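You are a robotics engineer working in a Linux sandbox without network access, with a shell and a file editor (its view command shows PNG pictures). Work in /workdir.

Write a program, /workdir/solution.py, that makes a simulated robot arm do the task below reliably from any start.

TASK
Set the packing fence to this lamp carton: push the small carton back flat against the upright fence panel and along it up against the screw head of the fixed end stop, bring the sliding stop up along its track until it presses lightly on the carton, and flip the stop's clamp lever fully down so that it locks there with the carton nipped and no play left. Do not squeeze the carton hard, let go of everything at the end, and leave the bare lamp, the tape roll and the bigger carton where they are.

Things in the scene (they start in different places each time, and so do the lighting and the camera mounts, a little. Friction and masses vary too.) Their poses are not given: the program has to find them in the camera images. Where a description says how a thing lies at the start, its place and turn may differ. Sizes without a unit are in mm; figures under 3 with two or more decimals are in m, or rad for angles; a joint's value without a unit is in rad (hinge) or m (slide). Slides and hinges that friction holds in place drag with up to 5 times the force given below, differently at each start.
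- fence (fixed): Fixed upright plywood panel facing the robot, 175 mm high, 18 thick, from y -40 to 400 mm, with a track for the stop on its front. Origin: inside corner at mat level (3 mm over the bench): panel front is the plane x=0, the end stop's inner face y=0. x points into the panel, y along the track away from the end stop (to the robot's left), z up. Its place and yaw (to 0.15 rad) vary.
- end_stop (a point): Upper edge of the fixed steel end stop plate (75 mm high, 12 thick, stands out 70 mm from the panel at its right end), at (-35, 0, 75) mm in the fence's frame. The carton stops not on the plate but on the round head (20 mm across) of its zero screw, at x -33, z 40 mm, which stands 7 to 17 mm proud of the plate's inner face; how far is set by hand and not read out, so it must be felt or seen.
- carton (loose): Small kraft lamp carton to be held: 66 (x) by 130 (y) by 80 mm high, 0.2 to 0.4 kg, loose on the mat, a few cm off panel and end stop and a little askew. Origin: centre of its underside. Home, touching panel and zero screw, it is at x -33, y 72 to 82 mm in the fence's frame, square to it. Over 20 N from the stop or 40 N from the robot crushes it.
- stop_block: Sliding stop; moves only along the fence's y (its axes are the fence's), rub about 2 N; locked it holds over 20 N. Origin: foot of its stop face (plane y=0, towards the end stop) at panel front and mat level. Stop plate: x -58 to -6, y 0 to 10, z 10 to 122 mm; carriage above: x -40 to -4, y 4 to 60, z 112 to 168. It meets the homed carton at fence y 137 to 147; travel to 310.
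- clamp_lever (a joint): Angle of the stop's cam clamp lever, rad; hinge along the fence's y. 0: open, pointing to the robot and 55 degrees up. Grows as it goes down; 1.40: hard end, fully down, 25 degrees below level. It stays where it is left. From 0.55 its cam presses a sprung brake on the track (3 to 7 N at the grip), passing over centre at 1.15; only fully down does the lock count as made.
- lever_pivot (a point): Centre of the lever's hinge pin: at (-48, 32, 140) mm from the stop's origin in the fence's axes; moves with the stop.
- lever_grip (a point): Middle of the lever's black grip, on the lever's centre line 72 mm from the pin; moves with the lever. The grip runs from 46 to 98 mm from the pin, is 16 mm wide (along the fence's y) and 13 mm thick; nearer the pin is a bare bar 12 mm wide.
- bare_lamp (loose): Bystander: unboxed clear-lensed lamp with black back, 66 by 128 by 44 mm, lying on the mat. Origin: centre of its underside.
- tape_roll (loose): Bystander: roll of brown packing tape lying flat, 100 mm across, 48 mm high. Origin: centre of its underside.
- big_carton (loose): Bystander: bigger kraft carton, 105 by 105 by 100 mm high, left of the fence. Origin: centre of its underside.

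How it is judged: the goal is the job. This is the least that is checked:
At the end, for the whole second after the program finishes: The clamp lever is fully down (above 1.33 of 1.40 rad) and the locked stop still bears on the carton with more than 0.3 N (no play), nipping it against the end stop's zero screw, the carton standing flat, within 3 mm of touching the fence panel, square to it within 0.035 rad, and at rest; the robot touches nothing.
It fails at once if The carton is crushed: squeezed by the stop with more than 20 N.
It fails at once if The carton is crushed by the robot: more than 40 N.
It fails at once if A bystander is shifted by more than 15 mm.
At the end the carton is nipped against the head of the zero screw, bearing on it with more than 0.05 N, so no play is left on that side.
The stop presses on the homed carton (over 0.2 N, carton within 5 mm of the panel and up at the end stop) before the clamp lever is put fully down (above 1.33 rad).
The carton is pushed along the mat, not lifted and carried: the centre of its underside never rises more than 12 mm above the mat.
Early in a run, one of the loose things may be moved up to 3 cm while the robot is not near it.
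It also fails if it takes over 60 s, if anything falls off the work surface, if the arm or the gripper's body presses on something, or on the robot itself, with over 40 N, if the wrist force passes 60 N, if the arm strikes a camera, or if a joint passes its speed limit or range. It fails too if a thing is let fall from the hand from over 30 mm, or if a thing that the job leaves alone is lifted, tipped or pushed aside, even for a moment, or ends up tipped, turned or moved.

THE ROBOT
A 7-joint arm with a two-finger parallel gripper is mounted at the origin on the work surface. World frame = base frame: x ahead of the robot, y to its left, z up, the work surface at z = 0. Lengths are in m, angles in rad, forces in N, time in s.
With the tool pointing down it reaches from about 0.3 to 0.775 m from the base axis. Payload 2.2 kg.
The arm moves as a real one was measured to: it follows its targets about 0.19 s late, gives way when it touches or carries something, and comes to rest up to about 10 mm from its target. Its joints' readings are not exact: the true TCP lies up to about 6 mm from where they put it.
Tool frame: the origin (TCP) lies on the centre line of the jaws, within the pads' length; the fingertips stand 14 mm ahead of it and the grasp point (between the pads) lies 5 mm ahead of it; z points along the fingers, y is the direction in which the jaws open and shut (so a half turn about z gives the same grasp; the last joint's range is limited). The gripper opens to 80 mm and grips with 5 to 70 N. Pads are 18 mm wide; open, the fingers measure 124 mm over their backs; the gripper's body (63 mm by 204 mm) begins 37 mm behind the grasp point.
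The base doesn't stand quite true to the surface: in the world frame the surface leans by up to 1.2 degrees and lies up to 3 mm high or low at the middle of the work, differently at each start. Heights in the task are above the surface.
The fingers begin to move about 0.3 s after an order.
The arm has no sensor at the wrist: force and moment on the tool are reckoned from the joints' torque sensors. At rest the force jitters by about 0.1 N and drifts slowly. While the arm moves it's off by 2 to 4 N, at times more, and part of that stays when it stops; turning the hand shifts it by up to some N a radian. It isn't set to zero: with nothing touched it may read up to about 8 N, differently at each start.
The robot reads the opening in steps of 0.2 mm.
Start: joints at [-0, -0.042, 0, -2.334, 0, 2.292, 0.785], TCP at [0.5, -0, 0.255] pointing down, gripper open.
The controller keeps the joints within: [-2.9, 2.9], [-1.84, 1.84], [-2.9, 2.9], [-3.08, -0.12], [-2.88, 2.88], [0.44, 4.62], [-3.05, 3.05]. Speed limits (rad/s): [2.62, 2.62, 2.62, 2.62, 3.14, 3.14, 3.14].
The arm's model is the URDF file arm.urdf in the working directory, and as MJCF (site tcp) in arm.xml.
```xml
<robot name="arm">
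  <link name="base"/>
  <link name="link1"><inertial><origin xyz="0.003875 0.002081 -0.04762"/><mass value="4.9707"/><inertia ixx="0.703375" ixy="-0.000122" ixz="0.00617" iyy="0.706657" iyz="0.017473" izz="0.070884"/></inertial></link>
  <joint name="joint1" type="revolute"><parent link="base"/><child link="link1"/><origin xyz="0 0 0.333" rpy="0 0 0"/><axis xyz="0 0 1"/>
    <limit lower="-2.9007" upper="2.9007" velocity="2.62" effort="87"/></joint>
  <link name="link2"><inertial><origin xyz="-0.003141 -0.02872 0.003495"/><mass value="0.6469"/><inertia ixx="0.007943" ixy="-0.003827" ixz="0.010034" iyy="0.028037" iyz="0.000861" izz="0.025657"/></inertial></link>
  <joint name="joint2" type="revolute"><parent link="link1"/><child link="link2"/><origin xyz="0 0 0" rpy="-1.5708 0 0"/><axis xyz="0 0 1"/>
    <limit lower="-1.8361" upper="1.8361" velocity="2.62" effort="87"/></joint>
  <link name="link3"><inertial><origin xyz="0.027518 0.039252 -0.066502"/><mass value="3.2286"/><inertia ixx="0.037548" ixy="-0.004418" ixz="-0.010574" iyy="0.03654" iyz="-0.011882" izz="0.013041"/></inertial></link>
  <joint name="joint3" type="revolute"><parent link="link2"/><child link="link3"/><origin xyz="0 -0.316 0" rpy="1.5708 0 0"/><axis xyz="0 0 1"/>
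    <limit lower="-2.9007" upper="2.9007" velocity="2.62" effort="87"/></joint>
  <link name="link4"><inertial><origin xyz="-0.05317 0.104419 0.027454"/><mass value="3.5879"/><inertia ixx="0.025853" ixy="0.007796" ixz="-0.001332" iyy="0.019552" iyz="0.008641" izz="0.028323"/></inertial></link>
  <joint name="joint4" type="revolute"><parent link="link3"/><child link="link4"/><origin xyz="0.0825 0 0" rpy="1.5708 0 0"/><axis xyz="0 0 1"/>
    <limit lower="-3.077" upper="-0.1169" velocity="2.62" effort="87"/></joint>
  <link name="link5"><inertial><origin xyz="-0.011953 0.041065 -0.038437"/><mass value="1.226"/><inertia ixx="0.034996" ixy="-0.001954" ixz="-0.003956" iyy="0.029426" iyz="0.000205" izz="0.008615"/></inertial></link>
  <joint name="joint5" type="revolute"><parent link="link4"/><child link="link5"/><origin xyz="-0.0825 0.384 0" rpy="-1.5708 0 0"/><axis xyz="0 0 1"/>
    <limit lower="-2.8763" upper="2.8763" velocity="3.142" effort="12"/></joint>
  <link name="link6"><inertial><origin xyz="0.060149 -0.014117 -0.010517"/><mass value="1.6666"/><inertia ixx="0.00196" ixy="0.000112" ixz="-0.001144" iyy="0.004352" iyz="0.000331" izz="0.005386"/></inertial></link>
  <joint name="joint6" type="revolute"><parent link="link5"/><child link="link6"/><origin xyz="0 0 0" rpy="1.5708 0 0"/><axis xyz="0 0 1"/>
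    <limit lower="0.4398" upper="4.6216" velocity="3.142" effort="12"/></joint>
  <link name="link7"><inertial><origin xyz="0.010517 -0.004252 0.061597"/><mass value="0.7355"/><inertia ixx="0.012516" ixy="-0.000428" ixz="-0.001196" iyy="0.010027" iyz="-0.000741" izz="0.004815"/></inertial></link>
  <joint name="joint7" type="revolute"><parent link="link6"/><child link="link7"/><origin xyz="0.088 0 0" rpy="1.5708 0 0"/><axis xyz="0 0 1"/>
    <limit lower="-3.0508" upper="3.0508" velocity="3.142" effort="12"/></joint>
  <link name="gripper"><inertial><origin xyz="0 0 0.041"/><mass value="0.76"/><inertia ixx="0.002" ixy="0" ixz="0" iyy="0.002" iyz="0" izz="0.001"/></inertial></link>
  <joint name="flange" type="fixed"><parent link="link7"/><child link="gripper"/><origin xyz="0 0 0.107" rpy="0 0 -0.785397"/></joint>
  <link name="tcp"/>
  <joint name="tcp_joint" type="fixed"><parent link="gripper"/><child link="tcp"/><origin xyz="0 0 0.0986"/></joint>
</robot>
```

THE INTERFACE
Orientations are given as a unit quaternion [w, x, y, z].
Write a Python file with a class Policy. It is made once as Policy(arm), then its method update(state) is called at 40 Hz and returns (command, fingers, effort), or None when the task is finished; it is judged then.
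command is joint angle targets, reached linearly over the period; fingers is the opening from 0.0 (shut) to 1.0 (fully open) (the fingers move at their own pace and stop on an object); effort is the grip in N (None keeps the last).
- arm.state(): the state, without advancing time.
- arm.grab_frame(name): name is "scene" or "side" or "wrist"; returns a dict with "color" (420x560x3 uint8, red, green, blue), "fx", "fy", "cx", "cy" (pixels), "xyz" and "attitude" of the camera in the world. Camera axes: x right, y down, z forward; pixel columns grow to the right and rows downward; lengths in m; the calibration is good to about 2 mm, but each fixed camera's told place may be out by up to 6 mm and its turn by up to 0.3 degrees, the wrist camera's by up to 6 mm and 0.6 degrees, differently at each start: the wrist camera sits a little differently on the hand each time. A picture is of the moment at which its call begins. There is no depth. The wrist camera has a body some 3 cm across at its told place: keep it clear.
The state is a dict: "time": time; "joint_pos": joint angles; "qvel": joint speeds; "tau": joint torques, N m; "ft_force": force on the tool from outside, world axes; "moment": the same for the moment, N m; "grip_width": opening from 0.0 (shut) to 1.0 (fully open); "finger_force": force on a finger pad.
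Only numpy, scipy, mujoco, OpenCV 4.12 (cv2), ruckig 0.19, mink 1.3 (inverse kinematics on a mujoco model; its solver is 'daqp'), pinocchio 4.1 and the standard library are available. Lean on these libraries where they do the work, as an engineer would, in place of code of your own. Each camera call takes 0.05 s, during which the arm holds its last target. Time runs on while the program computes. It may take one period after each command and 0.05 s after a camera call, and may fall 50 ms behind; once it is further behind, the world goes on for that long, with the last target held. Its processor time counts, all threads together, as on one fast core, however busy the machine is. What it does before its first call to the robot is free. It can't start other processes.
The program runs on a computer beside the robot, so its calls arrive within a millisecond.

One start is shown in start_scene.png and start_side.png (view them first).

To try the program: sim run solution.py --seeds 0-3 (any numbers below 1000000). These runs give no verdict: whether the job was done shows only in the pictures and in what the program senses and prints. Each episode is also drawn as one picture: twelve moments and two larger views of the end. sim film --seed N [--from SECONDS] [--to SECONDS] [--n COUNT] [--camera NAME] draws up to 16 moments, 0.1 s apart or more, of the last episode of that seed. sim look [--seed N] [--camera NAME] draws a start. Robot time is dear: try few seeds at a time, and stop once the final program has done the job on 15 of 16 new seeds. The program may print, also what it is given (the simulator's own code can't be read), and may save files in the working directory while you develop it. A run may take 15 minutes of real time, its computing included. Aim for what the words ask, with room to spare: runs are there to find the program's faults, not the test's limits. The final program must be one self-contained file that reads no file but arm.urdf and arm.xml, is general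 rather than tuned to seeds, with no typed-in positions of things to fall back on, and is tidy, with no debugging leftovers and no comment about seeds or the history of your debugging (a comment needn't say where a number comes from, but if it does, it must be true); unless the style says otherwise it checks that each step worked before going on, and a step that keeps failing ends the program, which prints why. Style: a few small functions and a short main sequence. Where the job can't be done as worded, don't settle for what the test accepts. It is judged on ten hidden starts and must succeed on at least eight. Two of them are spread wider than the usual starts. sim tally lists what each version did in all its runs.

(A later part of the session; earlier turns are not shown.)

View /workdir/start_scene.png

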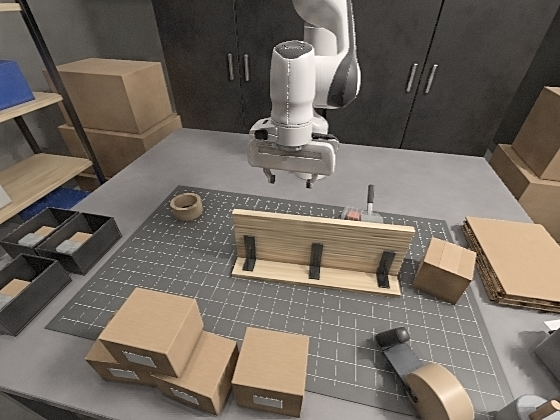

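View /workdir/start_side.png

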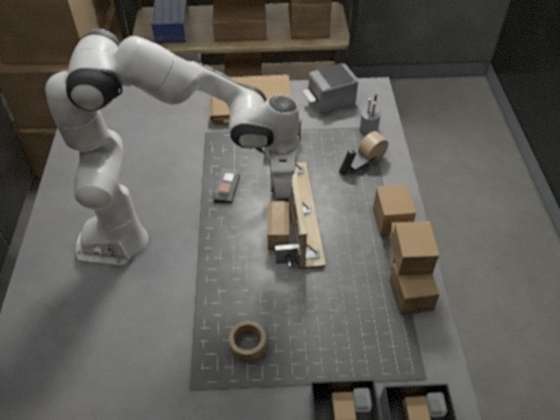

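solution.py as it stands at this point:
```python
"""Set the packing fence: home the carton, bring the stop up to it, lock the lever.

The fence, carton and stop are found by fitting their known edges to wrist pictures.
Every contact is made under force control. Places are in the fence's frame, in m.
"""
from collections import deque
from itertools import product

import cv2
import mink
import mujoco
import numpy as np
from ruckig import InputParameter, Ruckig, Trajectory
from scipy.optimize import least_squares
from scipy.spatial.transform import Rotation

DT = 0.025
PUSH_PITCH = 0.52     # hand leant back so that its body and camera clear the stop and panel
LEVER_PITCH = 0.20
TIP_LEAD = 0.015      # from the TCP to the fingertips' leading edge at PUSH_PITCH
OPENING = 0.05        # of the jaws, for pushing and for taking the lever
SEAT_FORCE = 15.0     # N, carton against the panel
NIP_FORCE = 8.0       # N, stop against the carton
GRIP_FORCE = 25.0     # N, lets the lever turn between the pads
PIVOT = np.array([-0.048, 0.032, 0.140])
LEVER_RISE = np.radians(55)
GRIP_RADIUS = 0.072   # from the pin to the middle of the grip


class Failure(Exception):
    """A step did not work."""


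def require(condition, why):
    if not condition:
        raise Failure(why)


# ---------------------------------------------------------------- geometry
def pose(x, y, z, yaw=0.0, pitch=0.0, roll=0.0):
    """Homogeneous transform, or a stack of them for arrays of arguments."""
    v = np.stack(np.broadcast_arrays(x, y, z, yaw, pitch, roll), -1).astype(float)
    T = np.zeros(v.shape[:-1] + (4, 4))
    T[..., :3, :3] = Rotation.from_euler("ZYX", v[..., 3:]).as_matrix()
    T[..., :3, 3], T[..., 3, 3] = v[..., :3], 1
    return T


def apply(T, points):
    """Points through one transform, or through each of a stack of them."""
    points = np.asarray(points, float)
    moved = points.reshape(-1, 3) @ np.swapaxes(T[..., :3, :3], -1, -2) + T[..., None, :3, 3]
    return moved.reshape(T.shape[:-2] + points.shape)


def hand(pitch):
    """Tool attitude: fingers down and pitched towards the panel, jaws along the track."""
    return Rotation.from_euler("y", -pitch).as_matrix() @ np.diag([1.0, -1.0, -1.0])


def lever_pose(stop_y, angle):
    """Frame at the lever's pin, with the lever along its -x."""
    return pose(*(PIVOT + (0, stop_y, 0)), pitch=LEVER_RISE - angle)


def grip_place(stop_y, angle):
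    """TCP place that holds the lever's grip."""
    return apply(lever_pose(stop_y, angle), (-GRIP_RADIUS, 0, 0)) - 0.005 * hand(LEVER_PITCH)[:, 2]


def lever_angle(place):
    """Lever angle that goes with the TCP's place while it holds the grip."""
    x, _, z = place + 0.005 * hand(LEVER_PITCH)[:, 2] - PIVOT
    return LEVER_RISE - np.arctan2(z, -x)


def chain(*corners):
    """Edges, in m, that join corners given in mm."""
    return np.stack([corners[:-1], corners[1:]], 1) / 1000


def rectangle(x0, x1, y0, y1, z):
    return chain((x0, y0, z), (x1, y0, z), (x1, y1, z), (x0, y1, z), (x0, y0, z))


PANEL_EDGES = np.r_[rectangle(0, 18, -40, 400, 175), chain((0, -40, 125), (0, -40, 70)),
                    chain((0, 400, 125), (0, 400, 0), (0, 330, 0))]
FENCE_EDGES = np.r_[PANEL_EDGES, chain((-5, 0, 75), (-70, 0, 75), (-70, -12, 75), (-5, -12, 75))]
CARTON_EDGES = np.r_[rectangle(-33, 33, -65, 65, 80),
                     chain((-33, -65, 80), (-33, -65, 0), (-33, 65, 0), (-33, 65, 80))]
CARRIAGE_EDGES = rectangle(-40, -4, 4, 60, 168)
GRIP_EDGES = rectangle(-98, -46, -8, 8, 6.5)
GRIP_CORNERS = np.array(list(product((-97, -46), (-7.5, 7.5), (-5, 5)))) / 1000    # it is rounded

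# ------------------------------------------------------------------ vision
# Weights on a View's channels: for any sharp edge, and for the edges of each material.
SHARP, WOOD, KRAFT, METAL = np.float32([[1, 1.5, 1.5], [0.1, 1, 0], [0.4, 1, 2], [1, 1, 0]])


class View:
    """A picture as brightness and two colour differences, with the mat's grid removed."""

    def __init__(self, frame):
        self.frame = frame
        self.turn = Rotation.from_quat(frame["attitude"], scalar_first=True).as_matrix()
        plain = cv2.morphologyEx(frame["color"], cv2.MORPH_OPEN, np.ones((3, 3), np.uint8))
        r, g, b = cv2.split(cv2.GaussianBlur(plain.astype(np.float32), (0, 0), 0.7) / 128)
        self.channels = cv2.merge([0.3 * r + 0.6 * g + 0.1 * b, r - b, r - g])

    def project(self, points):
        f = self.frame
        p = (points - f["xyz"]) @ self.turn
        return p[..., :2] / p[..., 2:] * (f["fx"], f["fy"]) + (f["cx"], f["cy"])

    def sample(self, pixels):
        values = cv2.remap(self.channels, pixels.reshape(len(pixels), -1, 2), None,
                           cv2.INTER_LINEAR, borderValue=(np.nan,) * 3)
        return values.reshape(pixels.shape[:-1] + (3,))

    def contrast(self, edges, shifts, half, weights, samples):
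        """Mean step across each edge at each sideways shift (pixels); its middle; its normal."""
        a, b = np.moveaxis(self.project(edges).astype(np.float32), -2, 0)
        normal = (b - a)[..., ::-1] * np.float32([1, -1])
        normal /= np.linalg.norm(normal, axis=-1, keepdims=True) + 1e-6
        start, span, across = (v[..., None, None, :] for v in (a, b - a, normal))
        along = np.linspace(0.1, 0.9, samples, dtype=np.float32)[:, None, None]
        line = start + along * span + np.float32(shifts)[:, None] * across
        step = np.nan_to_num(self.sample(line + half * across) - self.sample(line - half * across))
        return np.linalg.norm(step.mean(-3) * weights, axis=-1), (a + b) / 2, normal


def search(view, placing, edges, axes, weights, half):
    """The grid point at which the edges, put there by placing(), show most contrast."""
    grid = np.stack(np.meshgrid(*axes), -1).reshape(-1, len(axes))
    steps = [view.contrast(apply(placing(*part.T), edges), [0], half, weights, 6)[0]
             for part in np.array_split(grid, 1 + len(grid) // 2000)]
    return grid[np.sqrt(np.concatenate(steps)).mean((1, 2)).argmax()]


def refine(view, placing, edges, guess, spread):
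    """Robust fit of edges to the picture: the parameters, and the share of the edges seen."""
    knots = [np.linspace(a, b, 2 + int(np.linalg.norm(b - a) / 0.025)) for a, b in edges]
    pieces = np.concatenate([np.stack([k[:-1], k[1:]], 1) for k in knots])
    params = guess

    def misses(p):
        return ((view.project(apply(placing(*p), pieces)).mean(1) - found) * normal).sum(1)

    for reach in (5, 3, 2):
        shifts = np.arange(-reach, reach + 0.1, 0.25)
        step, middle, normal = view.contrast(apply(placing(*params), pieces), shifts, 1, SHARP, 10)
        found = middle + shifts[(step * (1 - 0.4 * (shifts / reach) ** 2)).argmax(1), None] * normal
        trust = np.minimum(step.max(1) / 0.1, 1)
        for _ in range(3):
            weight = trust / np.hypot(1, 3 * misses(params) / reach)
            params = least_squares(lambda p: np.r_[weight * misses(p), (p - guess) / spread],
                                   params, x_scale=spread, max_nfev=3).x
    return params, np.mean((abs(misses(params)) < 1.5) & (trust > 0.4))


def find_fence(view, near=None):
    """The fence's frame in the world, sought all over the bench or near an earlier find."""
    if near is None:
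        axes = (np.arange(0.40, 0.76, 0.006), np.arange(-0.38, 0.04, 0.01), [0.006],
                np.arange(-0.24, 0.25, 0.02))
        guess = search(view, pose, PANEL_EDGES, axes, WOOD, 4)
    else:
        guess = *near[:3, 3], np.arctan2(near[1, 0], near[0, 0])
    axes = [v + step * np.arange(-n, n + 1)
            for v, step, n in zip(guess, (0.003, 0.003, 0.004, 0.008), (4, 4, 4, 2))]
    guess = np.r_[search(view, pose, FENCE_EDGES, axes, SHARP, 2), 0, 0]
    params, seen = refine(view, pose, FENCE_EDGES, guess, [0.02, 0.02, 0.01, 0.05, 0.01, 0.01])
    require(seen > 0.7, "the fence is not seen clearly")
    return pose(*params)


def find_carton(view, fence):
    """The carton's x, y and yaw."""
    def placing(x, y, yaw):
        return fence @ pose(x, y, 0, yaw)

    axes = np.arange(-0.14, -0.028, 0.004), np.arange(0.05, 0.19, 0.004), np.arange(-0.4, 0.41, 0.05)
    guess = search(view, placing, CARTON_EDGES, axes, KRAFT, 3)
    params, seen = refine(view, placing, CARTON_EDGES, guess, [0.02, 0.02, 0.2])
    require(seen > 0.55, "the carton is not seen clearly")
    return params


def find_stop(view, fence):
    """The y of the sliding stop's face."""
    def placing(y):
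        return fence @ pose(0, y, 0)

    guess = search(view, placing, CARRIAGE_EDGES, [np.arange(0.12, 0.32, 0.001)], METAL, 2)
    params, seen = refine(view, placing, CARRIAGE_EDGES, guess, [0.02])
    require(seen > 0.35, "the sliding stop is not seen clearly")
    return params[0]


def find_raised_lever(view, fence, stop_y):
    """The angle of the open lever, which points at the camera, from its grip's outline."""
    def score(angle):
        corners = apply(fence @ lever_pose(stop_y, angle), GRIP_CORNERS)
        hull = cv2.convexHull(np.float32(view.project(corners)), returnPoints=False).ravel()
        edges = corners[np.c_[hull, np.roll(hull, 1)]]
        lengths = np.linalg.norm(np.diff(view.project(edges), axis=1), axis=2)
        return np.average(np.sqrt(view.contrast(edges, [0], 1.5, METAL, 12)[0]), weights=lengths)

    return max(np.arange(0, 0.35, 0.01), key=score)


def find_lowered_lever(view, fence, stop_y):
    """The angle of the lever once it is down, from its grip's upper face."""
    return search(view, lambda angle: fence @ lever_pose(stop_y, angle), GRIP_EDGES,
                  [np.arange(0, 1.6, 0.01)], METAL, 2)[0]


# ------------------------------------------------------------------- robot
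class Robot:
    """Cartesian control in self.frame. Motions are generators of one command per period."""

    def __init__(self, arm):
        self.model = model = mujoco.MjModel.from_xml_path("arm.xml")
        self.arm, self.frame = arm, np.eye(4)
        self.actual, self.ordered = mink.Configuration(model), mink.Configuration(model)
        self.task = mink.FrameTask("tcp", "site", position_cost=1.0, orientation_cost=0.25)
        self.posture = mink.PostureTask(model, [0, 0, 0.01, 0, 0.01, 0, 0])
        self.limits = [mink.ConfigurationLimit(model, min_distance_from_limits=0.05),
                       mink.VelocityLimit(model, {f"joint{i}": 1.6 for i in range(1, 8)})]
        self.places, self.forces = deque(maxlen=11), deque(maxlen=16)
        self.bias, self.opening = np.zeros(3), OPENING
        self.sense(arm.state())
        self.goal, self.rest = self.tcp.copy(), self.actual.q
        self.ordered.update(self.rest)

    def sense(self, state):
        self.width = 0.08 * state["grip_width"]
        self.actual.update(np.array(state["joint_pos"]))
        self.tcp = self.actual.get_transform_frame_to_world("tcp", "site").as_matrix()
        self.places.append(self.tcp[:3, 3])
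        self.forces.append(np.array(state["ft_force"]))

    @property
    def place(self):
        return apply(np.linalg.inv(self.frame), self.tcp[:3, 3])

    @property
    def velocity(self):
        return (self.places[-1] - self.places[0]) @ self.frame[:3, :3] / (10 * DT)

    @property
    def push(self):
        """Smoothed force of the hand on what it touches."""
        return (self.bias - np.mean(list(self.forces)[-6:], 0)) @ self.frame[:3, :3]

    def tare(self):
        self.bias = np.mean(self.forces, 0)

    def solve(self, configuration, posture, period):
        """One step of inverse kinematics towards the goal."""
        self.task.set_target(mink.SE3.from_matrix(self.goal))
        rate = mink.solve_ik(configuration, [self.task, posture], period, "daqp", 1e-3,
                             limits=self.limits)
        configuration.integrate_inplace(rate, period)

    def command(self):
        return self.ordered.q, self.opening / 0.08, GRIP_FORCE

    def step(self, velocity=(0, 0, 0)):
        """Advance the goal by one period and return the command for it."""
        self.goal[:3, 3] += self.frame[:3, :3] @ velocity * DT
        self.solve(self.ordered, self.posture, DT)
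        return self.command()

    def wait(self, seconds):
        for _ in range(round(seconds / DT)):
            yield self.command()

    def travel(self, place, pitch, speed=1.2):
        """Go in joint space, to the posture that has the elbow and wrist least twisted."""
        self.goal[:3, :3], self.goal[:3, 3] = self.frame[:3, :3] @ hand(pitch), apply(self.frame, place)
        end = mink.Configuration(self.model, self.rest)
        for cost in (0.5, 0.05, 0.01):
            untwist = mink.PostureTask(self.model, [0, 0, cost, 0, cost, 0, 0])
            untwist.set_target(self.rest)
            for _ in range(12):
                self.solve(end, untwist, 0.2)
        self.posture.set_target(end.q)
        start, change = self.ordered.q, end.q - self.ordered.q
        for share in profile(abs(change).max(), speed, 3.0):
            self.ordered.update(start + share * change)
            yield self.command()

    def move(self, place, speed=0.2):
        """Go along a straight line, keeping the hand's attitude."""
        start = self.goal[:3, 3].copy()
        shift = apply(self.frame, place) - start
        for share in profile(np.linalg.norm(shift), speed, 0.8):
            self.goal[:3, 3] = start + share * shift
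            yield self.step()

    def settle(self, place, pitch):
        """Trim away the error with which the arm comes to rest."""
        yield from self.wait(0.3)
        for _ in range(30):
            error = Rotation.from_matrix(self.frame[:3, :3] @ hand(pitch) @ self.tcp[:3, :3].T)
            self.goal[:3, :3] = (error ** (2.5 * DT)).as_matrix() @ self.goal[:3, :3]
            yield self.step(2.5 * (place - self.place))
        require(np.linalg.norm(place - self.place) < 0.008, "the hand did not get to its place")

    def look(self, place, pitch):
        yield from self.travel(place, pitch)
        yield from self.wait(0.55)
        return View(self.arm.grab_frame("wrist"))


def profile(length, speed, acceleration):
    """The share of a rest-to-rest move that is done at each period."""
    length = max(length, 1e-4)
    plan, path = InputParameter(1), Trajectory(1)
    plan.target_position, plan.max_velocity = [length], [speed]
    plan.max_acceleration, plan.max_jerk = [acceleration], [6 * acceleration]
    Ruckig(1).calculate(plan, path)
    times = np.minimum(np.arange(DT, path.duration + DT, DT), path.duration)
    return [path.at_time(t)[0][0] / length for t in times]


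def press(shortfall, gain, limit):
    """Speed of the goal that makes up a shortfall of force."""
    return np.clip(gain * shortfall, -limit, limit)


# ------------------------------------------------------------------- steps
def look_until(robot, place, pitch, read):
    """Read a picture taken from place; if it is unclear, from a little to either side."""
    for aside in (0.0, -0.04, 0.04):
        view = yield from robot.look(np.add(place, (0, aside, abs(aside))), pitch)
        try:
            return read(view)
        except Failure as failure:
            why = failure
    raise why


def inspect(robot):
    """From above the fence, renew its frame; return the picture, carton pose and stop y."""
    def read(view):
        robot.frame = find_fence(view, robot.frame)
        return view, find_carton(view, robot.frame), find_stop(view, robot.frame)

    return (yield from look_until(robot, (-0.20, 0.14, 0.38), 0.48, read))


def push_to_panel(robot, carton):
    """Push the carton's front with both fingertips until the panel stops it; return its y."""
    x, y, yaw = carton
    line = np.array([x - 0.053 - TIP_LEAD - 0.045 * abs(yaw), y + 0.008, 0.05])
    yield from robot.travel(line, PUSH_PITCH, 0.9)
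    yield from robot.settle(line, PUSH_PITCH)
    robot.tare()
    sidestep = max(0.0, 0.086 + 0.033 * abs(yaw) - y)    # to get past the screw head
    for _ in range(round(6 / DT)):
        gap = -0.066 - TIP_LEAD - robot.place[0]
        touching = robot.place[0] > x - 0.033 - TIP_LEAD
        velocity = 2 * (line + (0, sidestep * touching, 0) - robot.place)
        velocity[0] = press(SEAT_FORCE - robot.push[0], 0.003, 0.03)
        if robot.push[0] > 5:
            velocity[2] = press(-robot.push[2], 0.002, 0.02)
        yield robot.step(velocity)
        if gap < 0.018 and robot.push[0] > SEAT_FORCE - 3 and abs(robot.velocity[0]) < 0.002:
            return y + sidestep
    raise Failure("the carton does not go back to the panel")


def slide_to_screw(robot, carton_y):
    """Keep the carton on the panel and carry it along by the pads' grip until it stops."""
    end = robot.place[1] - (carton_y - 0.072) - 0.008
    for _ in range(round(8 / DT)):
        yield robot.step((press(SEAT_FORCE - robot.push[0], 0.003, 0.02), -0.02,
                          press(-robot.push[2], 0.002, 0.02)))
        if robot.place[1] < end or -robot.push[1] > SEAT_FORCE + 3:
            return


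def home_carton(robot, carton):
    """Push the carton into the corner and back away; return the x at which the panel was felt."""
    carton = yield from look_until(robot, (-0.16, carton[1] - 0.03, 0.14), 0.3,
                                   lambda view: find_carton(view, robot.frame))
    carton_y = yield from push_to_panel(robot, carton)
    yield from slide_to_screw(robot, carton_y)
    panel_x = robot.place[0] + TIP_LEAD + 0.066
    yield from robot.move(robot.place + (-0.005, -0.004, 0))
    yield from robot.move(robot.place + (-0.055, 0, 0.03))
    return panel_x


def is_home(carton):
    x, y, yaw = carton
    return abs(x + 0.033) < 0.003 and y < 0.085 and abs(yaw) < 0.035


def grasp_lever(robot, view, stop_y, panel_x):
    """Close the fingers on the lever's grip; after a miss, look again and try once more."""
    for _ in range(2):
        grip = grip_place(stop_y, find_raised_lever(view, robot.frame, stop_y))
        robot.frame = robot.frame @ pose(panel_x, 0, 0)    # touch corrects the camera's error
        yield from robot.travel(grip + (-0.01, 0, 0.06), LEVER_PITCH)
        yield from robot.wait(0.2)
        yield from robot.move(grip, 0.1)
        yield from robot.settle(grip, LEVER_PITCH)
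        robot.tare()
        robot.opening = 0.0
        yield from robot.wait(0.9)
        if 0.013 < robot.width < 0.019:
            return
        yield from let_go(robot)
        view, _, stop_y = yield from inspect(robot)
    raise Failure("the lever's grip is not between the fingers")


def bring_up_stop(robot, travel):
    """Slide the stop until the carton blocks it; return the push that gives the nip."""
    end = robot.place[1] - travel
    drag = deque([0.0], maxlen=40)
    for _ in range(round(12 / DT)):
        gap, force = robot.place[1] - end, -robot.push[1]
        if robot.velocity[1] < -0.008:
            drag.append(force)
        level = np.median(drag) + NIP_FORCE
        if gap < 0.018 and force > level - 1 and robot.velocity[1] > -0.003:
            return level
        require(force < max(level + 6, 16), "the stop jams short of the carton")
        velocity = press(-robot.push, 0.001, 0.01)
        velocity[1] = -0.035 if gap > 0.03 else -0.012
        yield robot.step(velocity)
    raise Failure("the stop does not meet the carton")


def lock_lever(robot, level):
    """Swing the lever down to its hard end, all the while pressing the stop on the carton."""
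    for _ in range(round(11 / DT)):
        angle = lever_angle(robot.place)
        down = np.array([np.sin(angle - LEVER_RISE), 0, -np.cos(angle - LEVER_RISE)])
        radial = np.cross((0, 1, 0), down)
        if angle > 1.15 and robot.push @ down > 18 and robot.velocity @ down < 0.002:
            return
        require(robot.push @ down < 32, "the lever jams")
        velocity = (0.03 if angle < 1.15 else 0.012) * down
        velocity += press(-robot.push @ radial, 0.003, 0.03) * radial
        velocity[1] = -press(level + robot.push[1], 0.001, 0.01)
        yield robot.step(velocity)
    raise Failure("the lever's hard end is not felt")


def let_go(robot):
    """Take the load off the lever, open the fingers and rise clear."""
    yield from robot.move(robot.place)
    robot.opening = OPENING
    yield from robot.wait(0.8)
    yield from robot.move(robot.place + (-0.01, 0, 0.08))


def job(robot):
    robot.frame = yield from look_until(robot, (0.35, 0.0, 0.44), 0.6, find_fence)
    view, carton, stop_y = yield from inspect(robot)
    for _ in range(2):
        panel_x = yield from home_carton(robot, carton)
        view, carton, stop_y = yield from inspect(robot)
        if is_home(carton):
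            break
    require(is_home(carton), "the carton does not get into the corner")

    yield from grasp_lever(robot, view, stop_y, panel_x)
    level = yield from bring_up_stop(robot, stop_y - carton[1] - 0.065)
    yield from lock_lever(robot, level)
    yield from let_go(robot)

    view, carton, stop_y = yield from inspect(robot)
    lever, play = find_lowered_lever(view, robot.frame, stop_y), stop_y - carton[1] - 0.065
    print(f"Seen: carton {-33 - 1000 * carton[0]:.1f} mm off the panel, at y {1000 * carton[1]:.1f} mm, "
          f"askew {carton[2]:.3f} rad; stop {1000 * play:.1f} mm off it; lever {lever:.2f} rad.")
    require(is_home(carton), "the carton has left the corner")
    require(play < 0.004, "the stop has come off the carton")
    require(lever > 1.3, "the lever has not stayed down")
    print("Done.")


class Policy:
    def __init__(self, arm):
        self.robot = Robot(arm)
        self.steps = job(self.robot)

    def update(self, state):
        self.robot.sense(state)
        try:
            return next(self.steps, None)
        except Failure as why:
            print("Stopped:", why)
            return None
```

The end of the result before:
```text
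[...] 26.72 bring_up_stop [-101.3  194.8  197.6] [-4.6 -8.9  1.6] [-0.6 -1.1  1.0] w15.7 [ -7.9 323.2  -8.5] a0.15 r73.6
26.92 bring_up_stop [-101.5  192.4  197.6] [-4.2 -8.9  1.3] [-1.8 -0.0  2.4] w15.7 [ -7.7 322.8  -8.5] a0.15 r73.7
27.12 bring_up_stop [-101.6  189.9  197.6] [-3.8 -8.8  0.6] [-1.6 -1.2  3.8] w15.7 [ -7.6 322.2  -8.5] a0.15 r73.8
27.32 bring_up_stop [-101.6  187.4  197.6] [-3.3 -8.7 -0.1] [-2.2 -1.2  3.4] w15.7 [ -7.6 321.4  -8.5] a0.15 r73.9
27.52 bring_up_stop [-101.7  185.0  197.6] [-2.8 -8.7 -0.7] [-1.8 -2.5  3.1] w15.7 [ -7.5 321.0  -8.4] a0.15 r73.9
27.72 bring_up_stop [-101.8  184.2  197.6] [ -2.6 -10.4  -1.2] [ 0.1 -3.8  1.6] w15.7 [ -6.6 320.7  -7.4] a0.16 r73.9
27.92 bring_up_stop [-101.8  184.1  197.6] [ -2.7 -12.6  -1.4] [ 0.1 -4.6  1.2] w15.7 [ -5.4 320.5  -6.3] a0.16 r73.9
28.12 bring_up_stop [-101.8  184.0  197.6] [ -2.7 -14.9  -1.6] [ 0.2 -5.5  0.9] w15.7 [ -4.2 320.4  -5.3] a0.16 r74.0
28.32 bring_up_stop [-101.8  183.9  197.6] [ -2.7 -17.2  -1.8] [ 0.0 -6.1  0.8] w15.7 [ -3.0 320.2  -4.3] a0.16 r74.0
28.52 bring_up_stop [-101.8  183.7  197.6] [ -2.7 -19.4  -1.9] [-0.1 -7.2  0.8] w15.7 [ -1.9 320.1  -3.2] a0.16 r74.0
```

```bash
cd /workdir; cat > dev/lv5.py <<'EOF'
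import sys; sys.path.insert(0,'.')
from solution import *
import pickle,glob
np.set_printoptions(precision=2,suppress=True,linewidth=200)
BAR=np.r_[chain((-46,-6,4),(-20,-6,4)),chain((-46,6,4),(-20,6,4))]
I=[]
for fn in sorted(glob.glob('data/run_*')):
    fr=pickle.load(open(fn,'rb'))[1]; o=[]
    for f in (fr[1],fr[-1]):
        v=View(f); F=find_fence(v); s=find_stop(v,F); A=np.arange(0,1.6,.01)
        for E in (GRIP_EDGES,np.r_[GRIP_EDGES,BAR]):
            sc=np.sqrt(v.contrast(apply(F@lever_pose(s,A),E),[0],2,METAL,6)[0]).mean((1,2))
            o+=[A[sc.argmax()],sc[A<.5].max(),sc[(A>.5)&(A<1.25)].max(),sc[A>1.3].max()]
    print(np.array(o).reshape(4,4).tolist() and np.array(o))
    u=v.project(apply(F,PIVOT+(-.03,s,0))).astype(int); I.append(cv2.resize(f['color'][u[1]-70:u[1]+70,u[0]-40:u[0]+80,::-1],None,fx=4,fy=4))
cv2.imwrite('m1.png',np.hstack(I[-3:]))
EOF
python3 dev/lv5.py
```

View /workdir/m1.png

```text
[0.25 0.52 0.2  0.2  0.21 0.53 0.18 0.2  1.44 0.26 0.49 0.64 1.44 0.37 0.56 0.67]
[0.18 0.54 0.28 0.13 0.18 0.46 0.28 0.19 1.45 0.33 0.44 0.64 1.45 0.35 0.48 0.62]
[0.18 0.35 0.17 0.14 0.02 0.34 0.19 0.13 1.42 0.28 0.51 0.62 1.42 0.44 0.64 0.71]
[0.07 0.43 0.21 0.13 0.07 0.43 0.23 0.13 1.4  0.27 0.49 0.6  1.4  0.33 0.59 0.66]
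[0.19 0.56 0.29 0.18 0.11 0.48 0.29 0.19 1.44 0.39 0.4  0.61 1.44 0.42 0.54 0.69]
[0.07 0.43 0.21 0.13 0.07 0.43 0.24 0.12 1.42 0.38 0.44 0.59 1.43 0.4  0.54 0.66]
[0.18 0.47 0.2  0.13 0.03 0.41 0.19 0.15 1.46 0.29 0.42 0.59 1.46 0.29 0.4  0.53]
[0.14 0.32 0.14 0.11 0.06 0.33 0.15 0.11 1.42 0.43 0.48 0.56 1.42 0.46 0.58 0.64]
[0.08 0.42 0.19 0.14 0.07 0.45 0.17 0.13 1.43 0.37 0.38 0.46 1.41 0.43 0.52 0.57]
[0.11 0.47 0.17 0.13 0.11 0.42 0.17 0.12 1.39 0.46 0.59 0.63 1.39 0.51 0.73 0.76]
[0.1  0.37 0.19 0.09 0.06 0.32 0.19 0.1  1.39 0.47 0.52 0.67 1.52 0.5  0.68 0.79]
[0.24 0.45 0.22 0.11 0.15 0.4  0.2  0.09 1.41 0.3  0.54 0.62 1.41 0.44 0.6  0.65]
[0.28 0.54 0.26 0.19 0.19 0.43 0.29 0.2  0.16 0.44 0.32 0.4  1.4  0.46 0.51 0.56]
```

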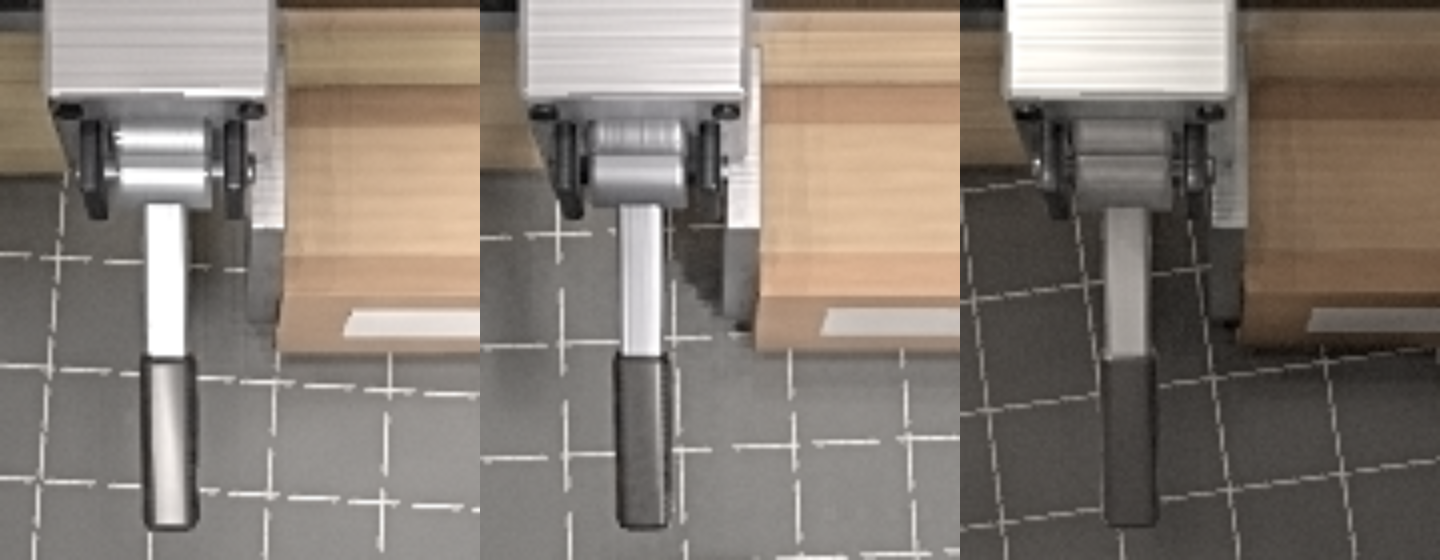

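```bash
cd /workdir; python3 - <<'EOF'
s=open('solution.py').read()
s=s.replace("GRIP_EDGES = rectangle(-98, -46, -8, 8, 6.5)\n","""LEVER_EDGES = np.r_[rectangle(-98, -46, -8, 8, 6.5),
                    chain((-46, -6, 4), (-20, -6, 4)), chain((-46, 6, 4), (-20, 6, 4))]
""").replace("GRIP_EDGES","LEVER_EDGES").replace("from its grip's upper face","from the upper faces of its grip and bar")
s=s.replace("np.arange(0, 0.35, 0.01)","np.arange(0, 0.28, 0.01)")
s=s.replace("if gap < 0.018 and force","if gap < 0.025 and force").replace("-0.035 if gap > 0.03 ","-0.035 if gap > 0.035 ")
s=s.replace("    end = robot.place[1] - travel\n","    end = robot.place[1] - travel    # rough: the closing fingers shift the stop\n")
open('solution.py','w').write(s)
EOF
sim run solution.py --seeds 200-207 | grep -v -e drawn -e printed
```

```text
seed 200: ran (38.87 s, 0.84 s of it while the program computed)
  peaks (forces smoothed over 0.04 s; joint_speed as a share of its limit): {'wrist_N': 21.14, 'joint_speed': 0.47}
    Seen: carton -0.9 mm off the panel, at y 77.7 mm, askew -0.003 rad; stop 2.5 mm off it; lever 1.43 rad.
    Done.
seed 201: ran (40.67 s, 0.84 s of it while the program computed)
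  peaks (forces smoothed over 0.04 s; joint_speed as a share of its limit): {'wrist_N': 22.32, 'joint_speed': 0.48}
    Seen: carton -0.3 mm off the panel, at y 76.9 mm, askew 0.001 rad; stop -0.5 mm off it; lever 1.42 rad.
    Done.
seed 202: ran (40.68 s, 0.85 s of it while the program computed)
  peaks (forces smoothed over 0.04 s; joint_speed as a share of its limit): {'wrist_N': 23.82, 'joint_speed': 0.47}
    Seen: carton 0.3 mm off the panel, at y 77.2 mm, askew -0.009 rad; stop 0.8 mm off it; lever 1.46 rad.
    Done.
seed 203: ran (39.57 s, 0.87 s of it while the program computed)
  peaks (forces smoothed over 0.04 s; joint_speed as a share of its limit): {'wrist_N': 23.7, 'joint_speed': 0.47}
    Seen: carton -0.6 mm off the panel, at y 81.3 mm, askew -0.010 rad; stop 2.3 mm off it; lever 1.39 rad.
    Done.
seed 204: ran (40.06 s, 0.76 s of it while the program computed)
  peaks (forces smoothed over 0.04 s; joint_speed as a share of its limit): {'wrist_N': 22.32, 'joint_speed': 0.47}
    Seen: carton 0.1 mm off the panel, at y 73.6 mm, askew -0.006 rad; stop 0.2 mm off it; lever 1.43 rad.
    Done.
seed 205: ran (41.18 s, 0.81 s of it while the program computed)
  peaks (forces smoothed over 0.04 s; joint_speed as a share of its limit): {'wrist_N': 22.97, 'joint_speed': 0.47}
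    Seen: carton 0.2 mm off the panel, at y 73.7 mm, askew -0.014 rad; stop 1.3 mm off it; lever 1.40 rad.
    Done.
seed 206: ran (40.87 s, 0.87 s of it while the program computed)
  peaks (forces smoothed over 0.04 s; joint_speed as a share of its limit): {'wrist_N': 24.8, 'joint_speed': 0.49}
    Seen: carton -0.2 mm off the panel, at y 73.5 mm, askew -0.004 rad; stop 1.7 mm off it; lever 1.42 rad.
    Done.
seed 207: ran (40.84 s, 0.84 s of it while the program computed)
  peaks (forces smoothed over 0.04 s; joint_speed as a share of its limit): {'wrist_N': 22.8, 'joint_speed': 0.48}
    Seen: carton 0.5 mm off the panel, at y 77.4 mm, askew -0.009 rad; stop 0.5 mm off it; lever 1.42 rad.
    Done.
8 run
```

```bash
cd /workdir; sim run solution.py --seeds 208-215 | grep -v -e drawn -e printed; sim tally | tail -3; python3 - <<'EOF'
import cv2,glob,numpy as np
I=[cv2.imread(sorted(glob.glob(f'pics/film_*_{s}.png'))[-1]) for s in range(200,216)]
cv2.imwrite('m1.png',np.vstack([np.hstack([cv2.resize(i[675:1010,:600],(480,268),interpolation=cv2.INTER_AREA) for i in I[k:k+4]]) for k in range(0,16,4)]))
EOF
sed -n 1,105p solution.py; python3 -m pyflakes solution.py 2>&1 | head -3; wc -l solution.py
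```

View /workdir/m1.png

```text
seed 208: ran (40.52 s, 0.84 s of it while the program computed)
  peaks (forces smoothed over 0.04 s; joint_speed as a share of its limit): {'wrist_N': 23.72, 'joint_speed': 0.49}
    Seen: carton 0.2 mm off the panel, at y 79.7 mm, askew 0.003 rad; stop 0.5 mm off it; lever 1.42 rad.
    Done.
seed 209: ran (42.79 s, 0.79 s of it while the program computed)
  peaks (forces smoothed over 0.04 s; joint_speed as a share of its limit): {'wrist_N': 25.77, 'joint_speed': 0.48}
    Seen: carton 0.0 mm off the panel, at y 79.5 mm, askew -0.016 rad; stop 0.4 mm off it; lever 1.42 rad.
    Done.
seed 210: ran (40.66 s, 0.78 s of it while the program computed)
  peaks (forces smoothed over 0.04 s; joint_speed as a share of its limit): {'wrist_N': 23.5, 'joint_speed': 0.48}
    Seen: carton -0.0 mm off the panel, at y 78.3 mm, askew -0.003 rad; stop 2.3 mm off it; lever 1.40 rad.
    Done.
seed 211: ran (38.28 s, 0.86 s of it while the program computed)
  peaks (forces smoothed over 0.04 s; joint_speed as a share of its limit): {'wrist_N': 23.46, 'joint_speed': 0.48}
    Seen: carton -0.0 mm off the panel, at y 81.7 mm, askew -0.004 rad; stop 1.5 mm off it; lever 1.52 rad.
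    Done.
seed 212: ran (40.76 s, 0.76 s of it while the program computed)
  peaks (forces smoothed over 0.04 s; joint_speed as a share of its limit): {'wrist_N': 21.94, 'joint_speed': 0.48}
    Seen: carton 0.3 mm off the panel, at y 73.4 mm, askew -0.003 rad; stop 3.7 mm off it; lever 1.45 rad.
    Done.
seed 213: ran (40.54 s, 0.79 s of it while the program computed)
  peaks (forces smoothed over 0.04 s; joint_speed as a share of its limit): {'wrist_N': 22.53, 'joint_speed': 0.47}
    Seen: carton -0.7 mm off the panel, at y 80.4 mm, askew -0.005 rad; stop -1.0 mm off it; lever 1.41 rad.
    Done.
seed 214: ran (38.03 s, 0.78 s of it while the program computed)
  peaks (forces smoothed over 0.04 s; joint_speed as a share of its limit): {'wrist_N': 24.79, 'joint_speed': 0.5}
    Seen: carton 0.6 mm off the panel, at y 80.4 mm, askew -0.010 rad; stop -0.1 mm off it; lever 1.42 rad.
    Done.
seed 215: ran (40.15 s, 0.75 s of it while the program computed)
  peaks (forces smoothed over 0.04 s; joint_speed as a share of its limit): {'wrist_N': 22.92, 'joint_speed': 0.47}
    Seen: carton 1.2 mm off the panel, at y 72.6 mm, askew -0.013 rad; stop 2.5 mm off it; lever 1.42 rad.
    Done.
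8 run
version 8, dev/try.py: 1 runs, on seeds 107; peak wrist force 22 N, highest fall 0 mm, largest shift of a thing to be left alone 0 mm
version 9, dev/try.py: 2 runs, on seeds 109,112; peak wrist force 26 N, highest fall 0 mm, largest shift of a thing to be left alone 0 mm
version 10, solution.py as it stands: 16 runs, on seeds 200-215; peak wrist force 26 N, highest fall 0 mm, largest shift of a thing to be left alone 0 mm
"""Set the packing fence: home the carton, bring the stop up to it, lock the lever.

The fence, carton and stop are found by fitting their known edges to wrist pictures.
Every contact is made under force control. Places are in the fence's frame, in m.
"""
from collections import deque
from itertools import product

import cv2
import mink
import mujoco
import numpy as np
from ruckig import InputParameter, Ruckig, Trajectory
from scipy.optimize import least_squares
from scipy.spatial.transform import Rotation

DT = 0.025
PUSH_PITCH = 0.52     # hand leant back so that its body and camera clear the stop and panel
LEVER_PITCH = 0.20
TIP_LEAD = 0.015      # from the TCP to the fingertips' leading edge at PUSH_PITCH
OPENING = 0.05        # of the jaws, for pushing and for taking the lever
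SEAT_FORCE = 15.0     # N, carton against the panel
NIP_FORCE = 8.0       # N, stop against the carton
GRIP_FORCE = 25.0     # N, lets the lever turn between the pads
PIVOT = np.array([-0.048, 0.032, 0.140])
LEVER_RISE = np.radians(55)
GRIP_RADIUS = 0.072   # from the pin to the middle of the grip


class Failure(Exception):
    """A step did not work."""


def require(condition, why):
    if not condition:
        raise Failure(why)


# ---------------------------------------------------------------- geometry
def pose(x, y, z, yaw=0.0, pitch=0.0, roll=0.0):
    """Homogeneous transform, or a stack of them for arrays of arguments."""
    v = np.stack(np.broadcast_arrays(x, y, z, yaw, pitch, roll), -1).astype(float)
    T = np.zeros(v.shape[:-1] + (4, 4))
    T[..., :3, :3] = Rotation.from_euler("ZYX", v[..., 3:]).as_matrix()
    T[..., :3, 3], T[..., 3, 3] = v[..., :3], 1
    return T


def apply(T, points):
    """Points through one transform, or through each of a stack of them."""
    points = np.asarray(points, float)
    moved = points.reshape(-1, 3) @ np.swapaxes(T[..., :3, :3], -1, -2) + T[..., None, :3, 3]
    return moved.reshape(T.shape[:-2] + points.shape)


def hand(pitch):
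    """Tool attitude: fingers down and pitched towards the panel, jaws along the track."""
    return Rotation.from_euler("y", -pitch).as_matrix() @ np.diag([1.0, -1.0, -1.0])


def lever_pose(stop_y, angle):
    """Frame at the lever's pin, with the lever along its -x."""
    return pose(*(PIVOT + (0, stop_y, 0)), pitch=LEVER_RISE - angle)


def grip_place(stop_y, angle):
    """TCP place that holds the lever's grip."""
    return apply(lever_pose(stop_y, angle), (-GRIP_RADIUS, 0, 0)) - 0.005 * hand(LEVER_PITCH)[:, 2]


def lever_angle(place):
    """Lever angle that goes with the TCP's place while it holds the grip."""
    x, _, z = place + 0.005 * hand(LEVER_PITCH)[:, 2] - PIVOT
    return LEVER_RISE - np.arctan2(z, -x)


def chain(*corners):
    """Edges, in m, that join corners given in mm."""
    return np.stack([corners[:-1], corners[1:]], 1) / 1000


def rectangle(x0, x1, y0, y1, z):
    return chain((x0, y0, z), (x1, y0, z), (x1, y1, z), (x0, y1, z), (x0, y0, z))


PANEL_EDGES = np.r_[rectangle(0, 18, -40, 400, 175), chain((0, -40, 125), (0, -40, 70)),
                    chain((0, 400, 125), (0, 400, 0), (0, 330, 0))]
FENCE_EDGES = np.r_[PANEL_EDGES, chain((-5, 0, 75), (-70, 0, 75), (-70, -12, 75), (-5, -12, 75))]
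CARTON_EDGES = np.r_[rectangle(-33, 33, -65, 65, 80),
                     chain((-33, -65, 80), (-33, -65, 0), (-33, 65, 0), (-33, 65, 80))]
CARRIAGE_EDGES = rectangle(-40, -4, 4, 60, 168)
LEVER_EDGES = np.r_[rectangle(-98, -46, -8, 8, 6.5),
                    chain((-46, -6, 4), (-20, -6, 4)), chain((-46, 6, 4), (-20, 6, 4))]
GRIP_CORNERS = np.array(list(product((-97, -46), (-7.5, 7.5), (-5, 5)))) / 1000    # it is rounded

# ------------------------------------------------------------------ vision
# Weights on a View's channels: for any sharp edge, and for the edges of each material.
SHARP, WOOD, KRAFT, METAL = np.float32([[1, 1.5, 1.5], [0.1, 1, 0], [0.4, 1, 2], [1, 1, 0]])


class View:
    """A picture as brightness and two colour differences, with the mat's grid removed."""

    def __init__(self, frame):
        self.frame = frame
500 solution.py
```

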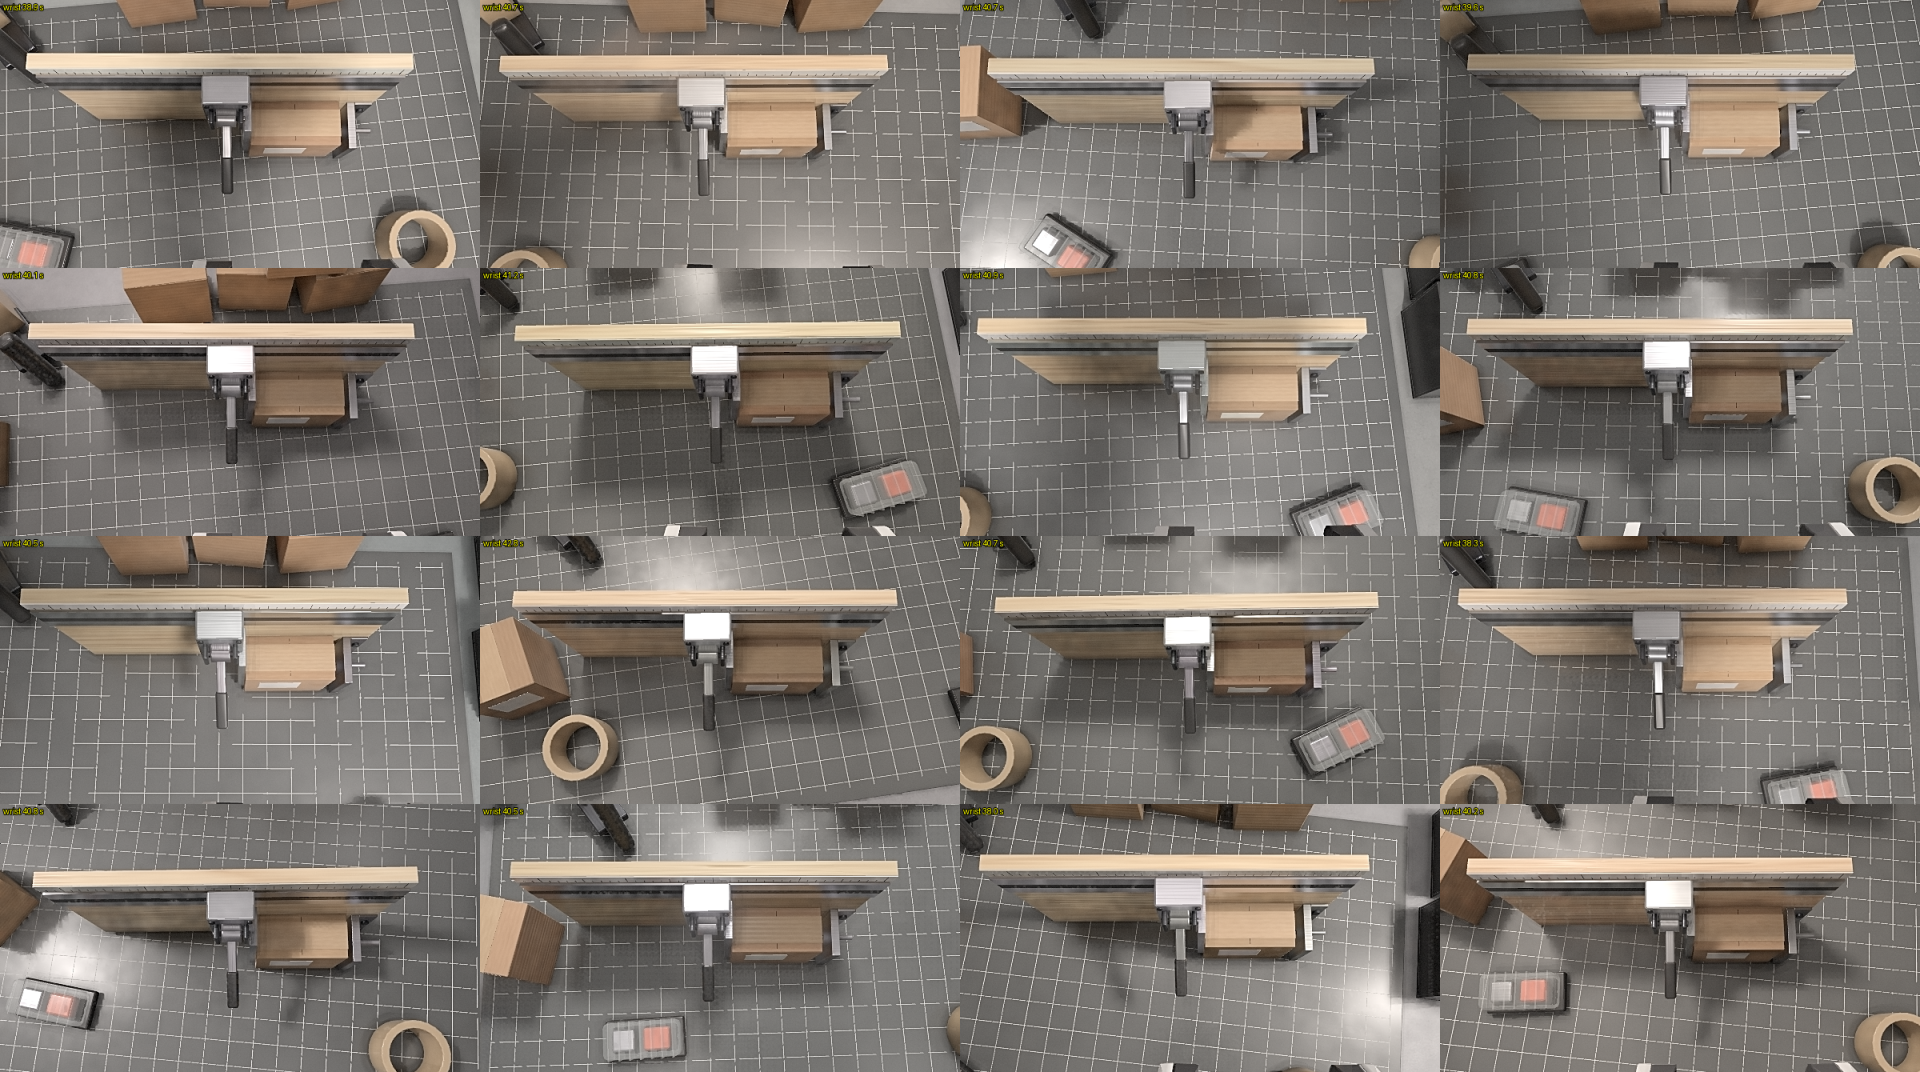

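```bash
cd /workdir; python3 - <<'EOF'
import cv2,glob,numpy as np
I=[cv2.imread(sorted(glob.glob(f'pics/film_*_{s}.png'))[-1]) for s in (212,215,213)]
cv2.imwrite('m1.png',np.hstack([cv2.resize(i[770:910,245:375],None,fx=5,fy=5,interpolation=cv2.INTER_CUBIC) for i in I]))
EOF
```

View /workdir/m1.png

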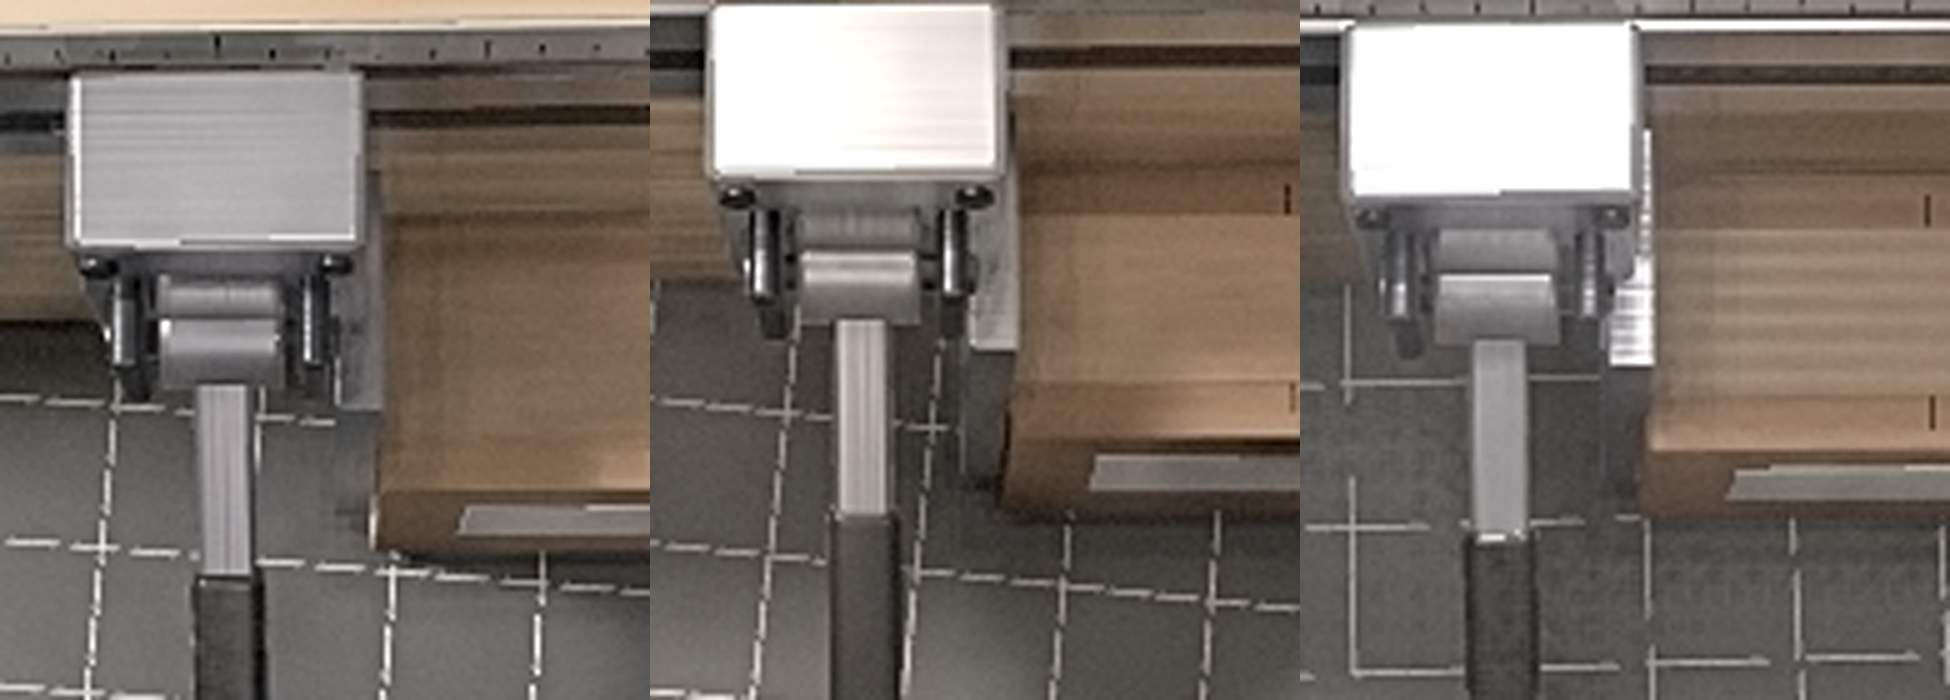

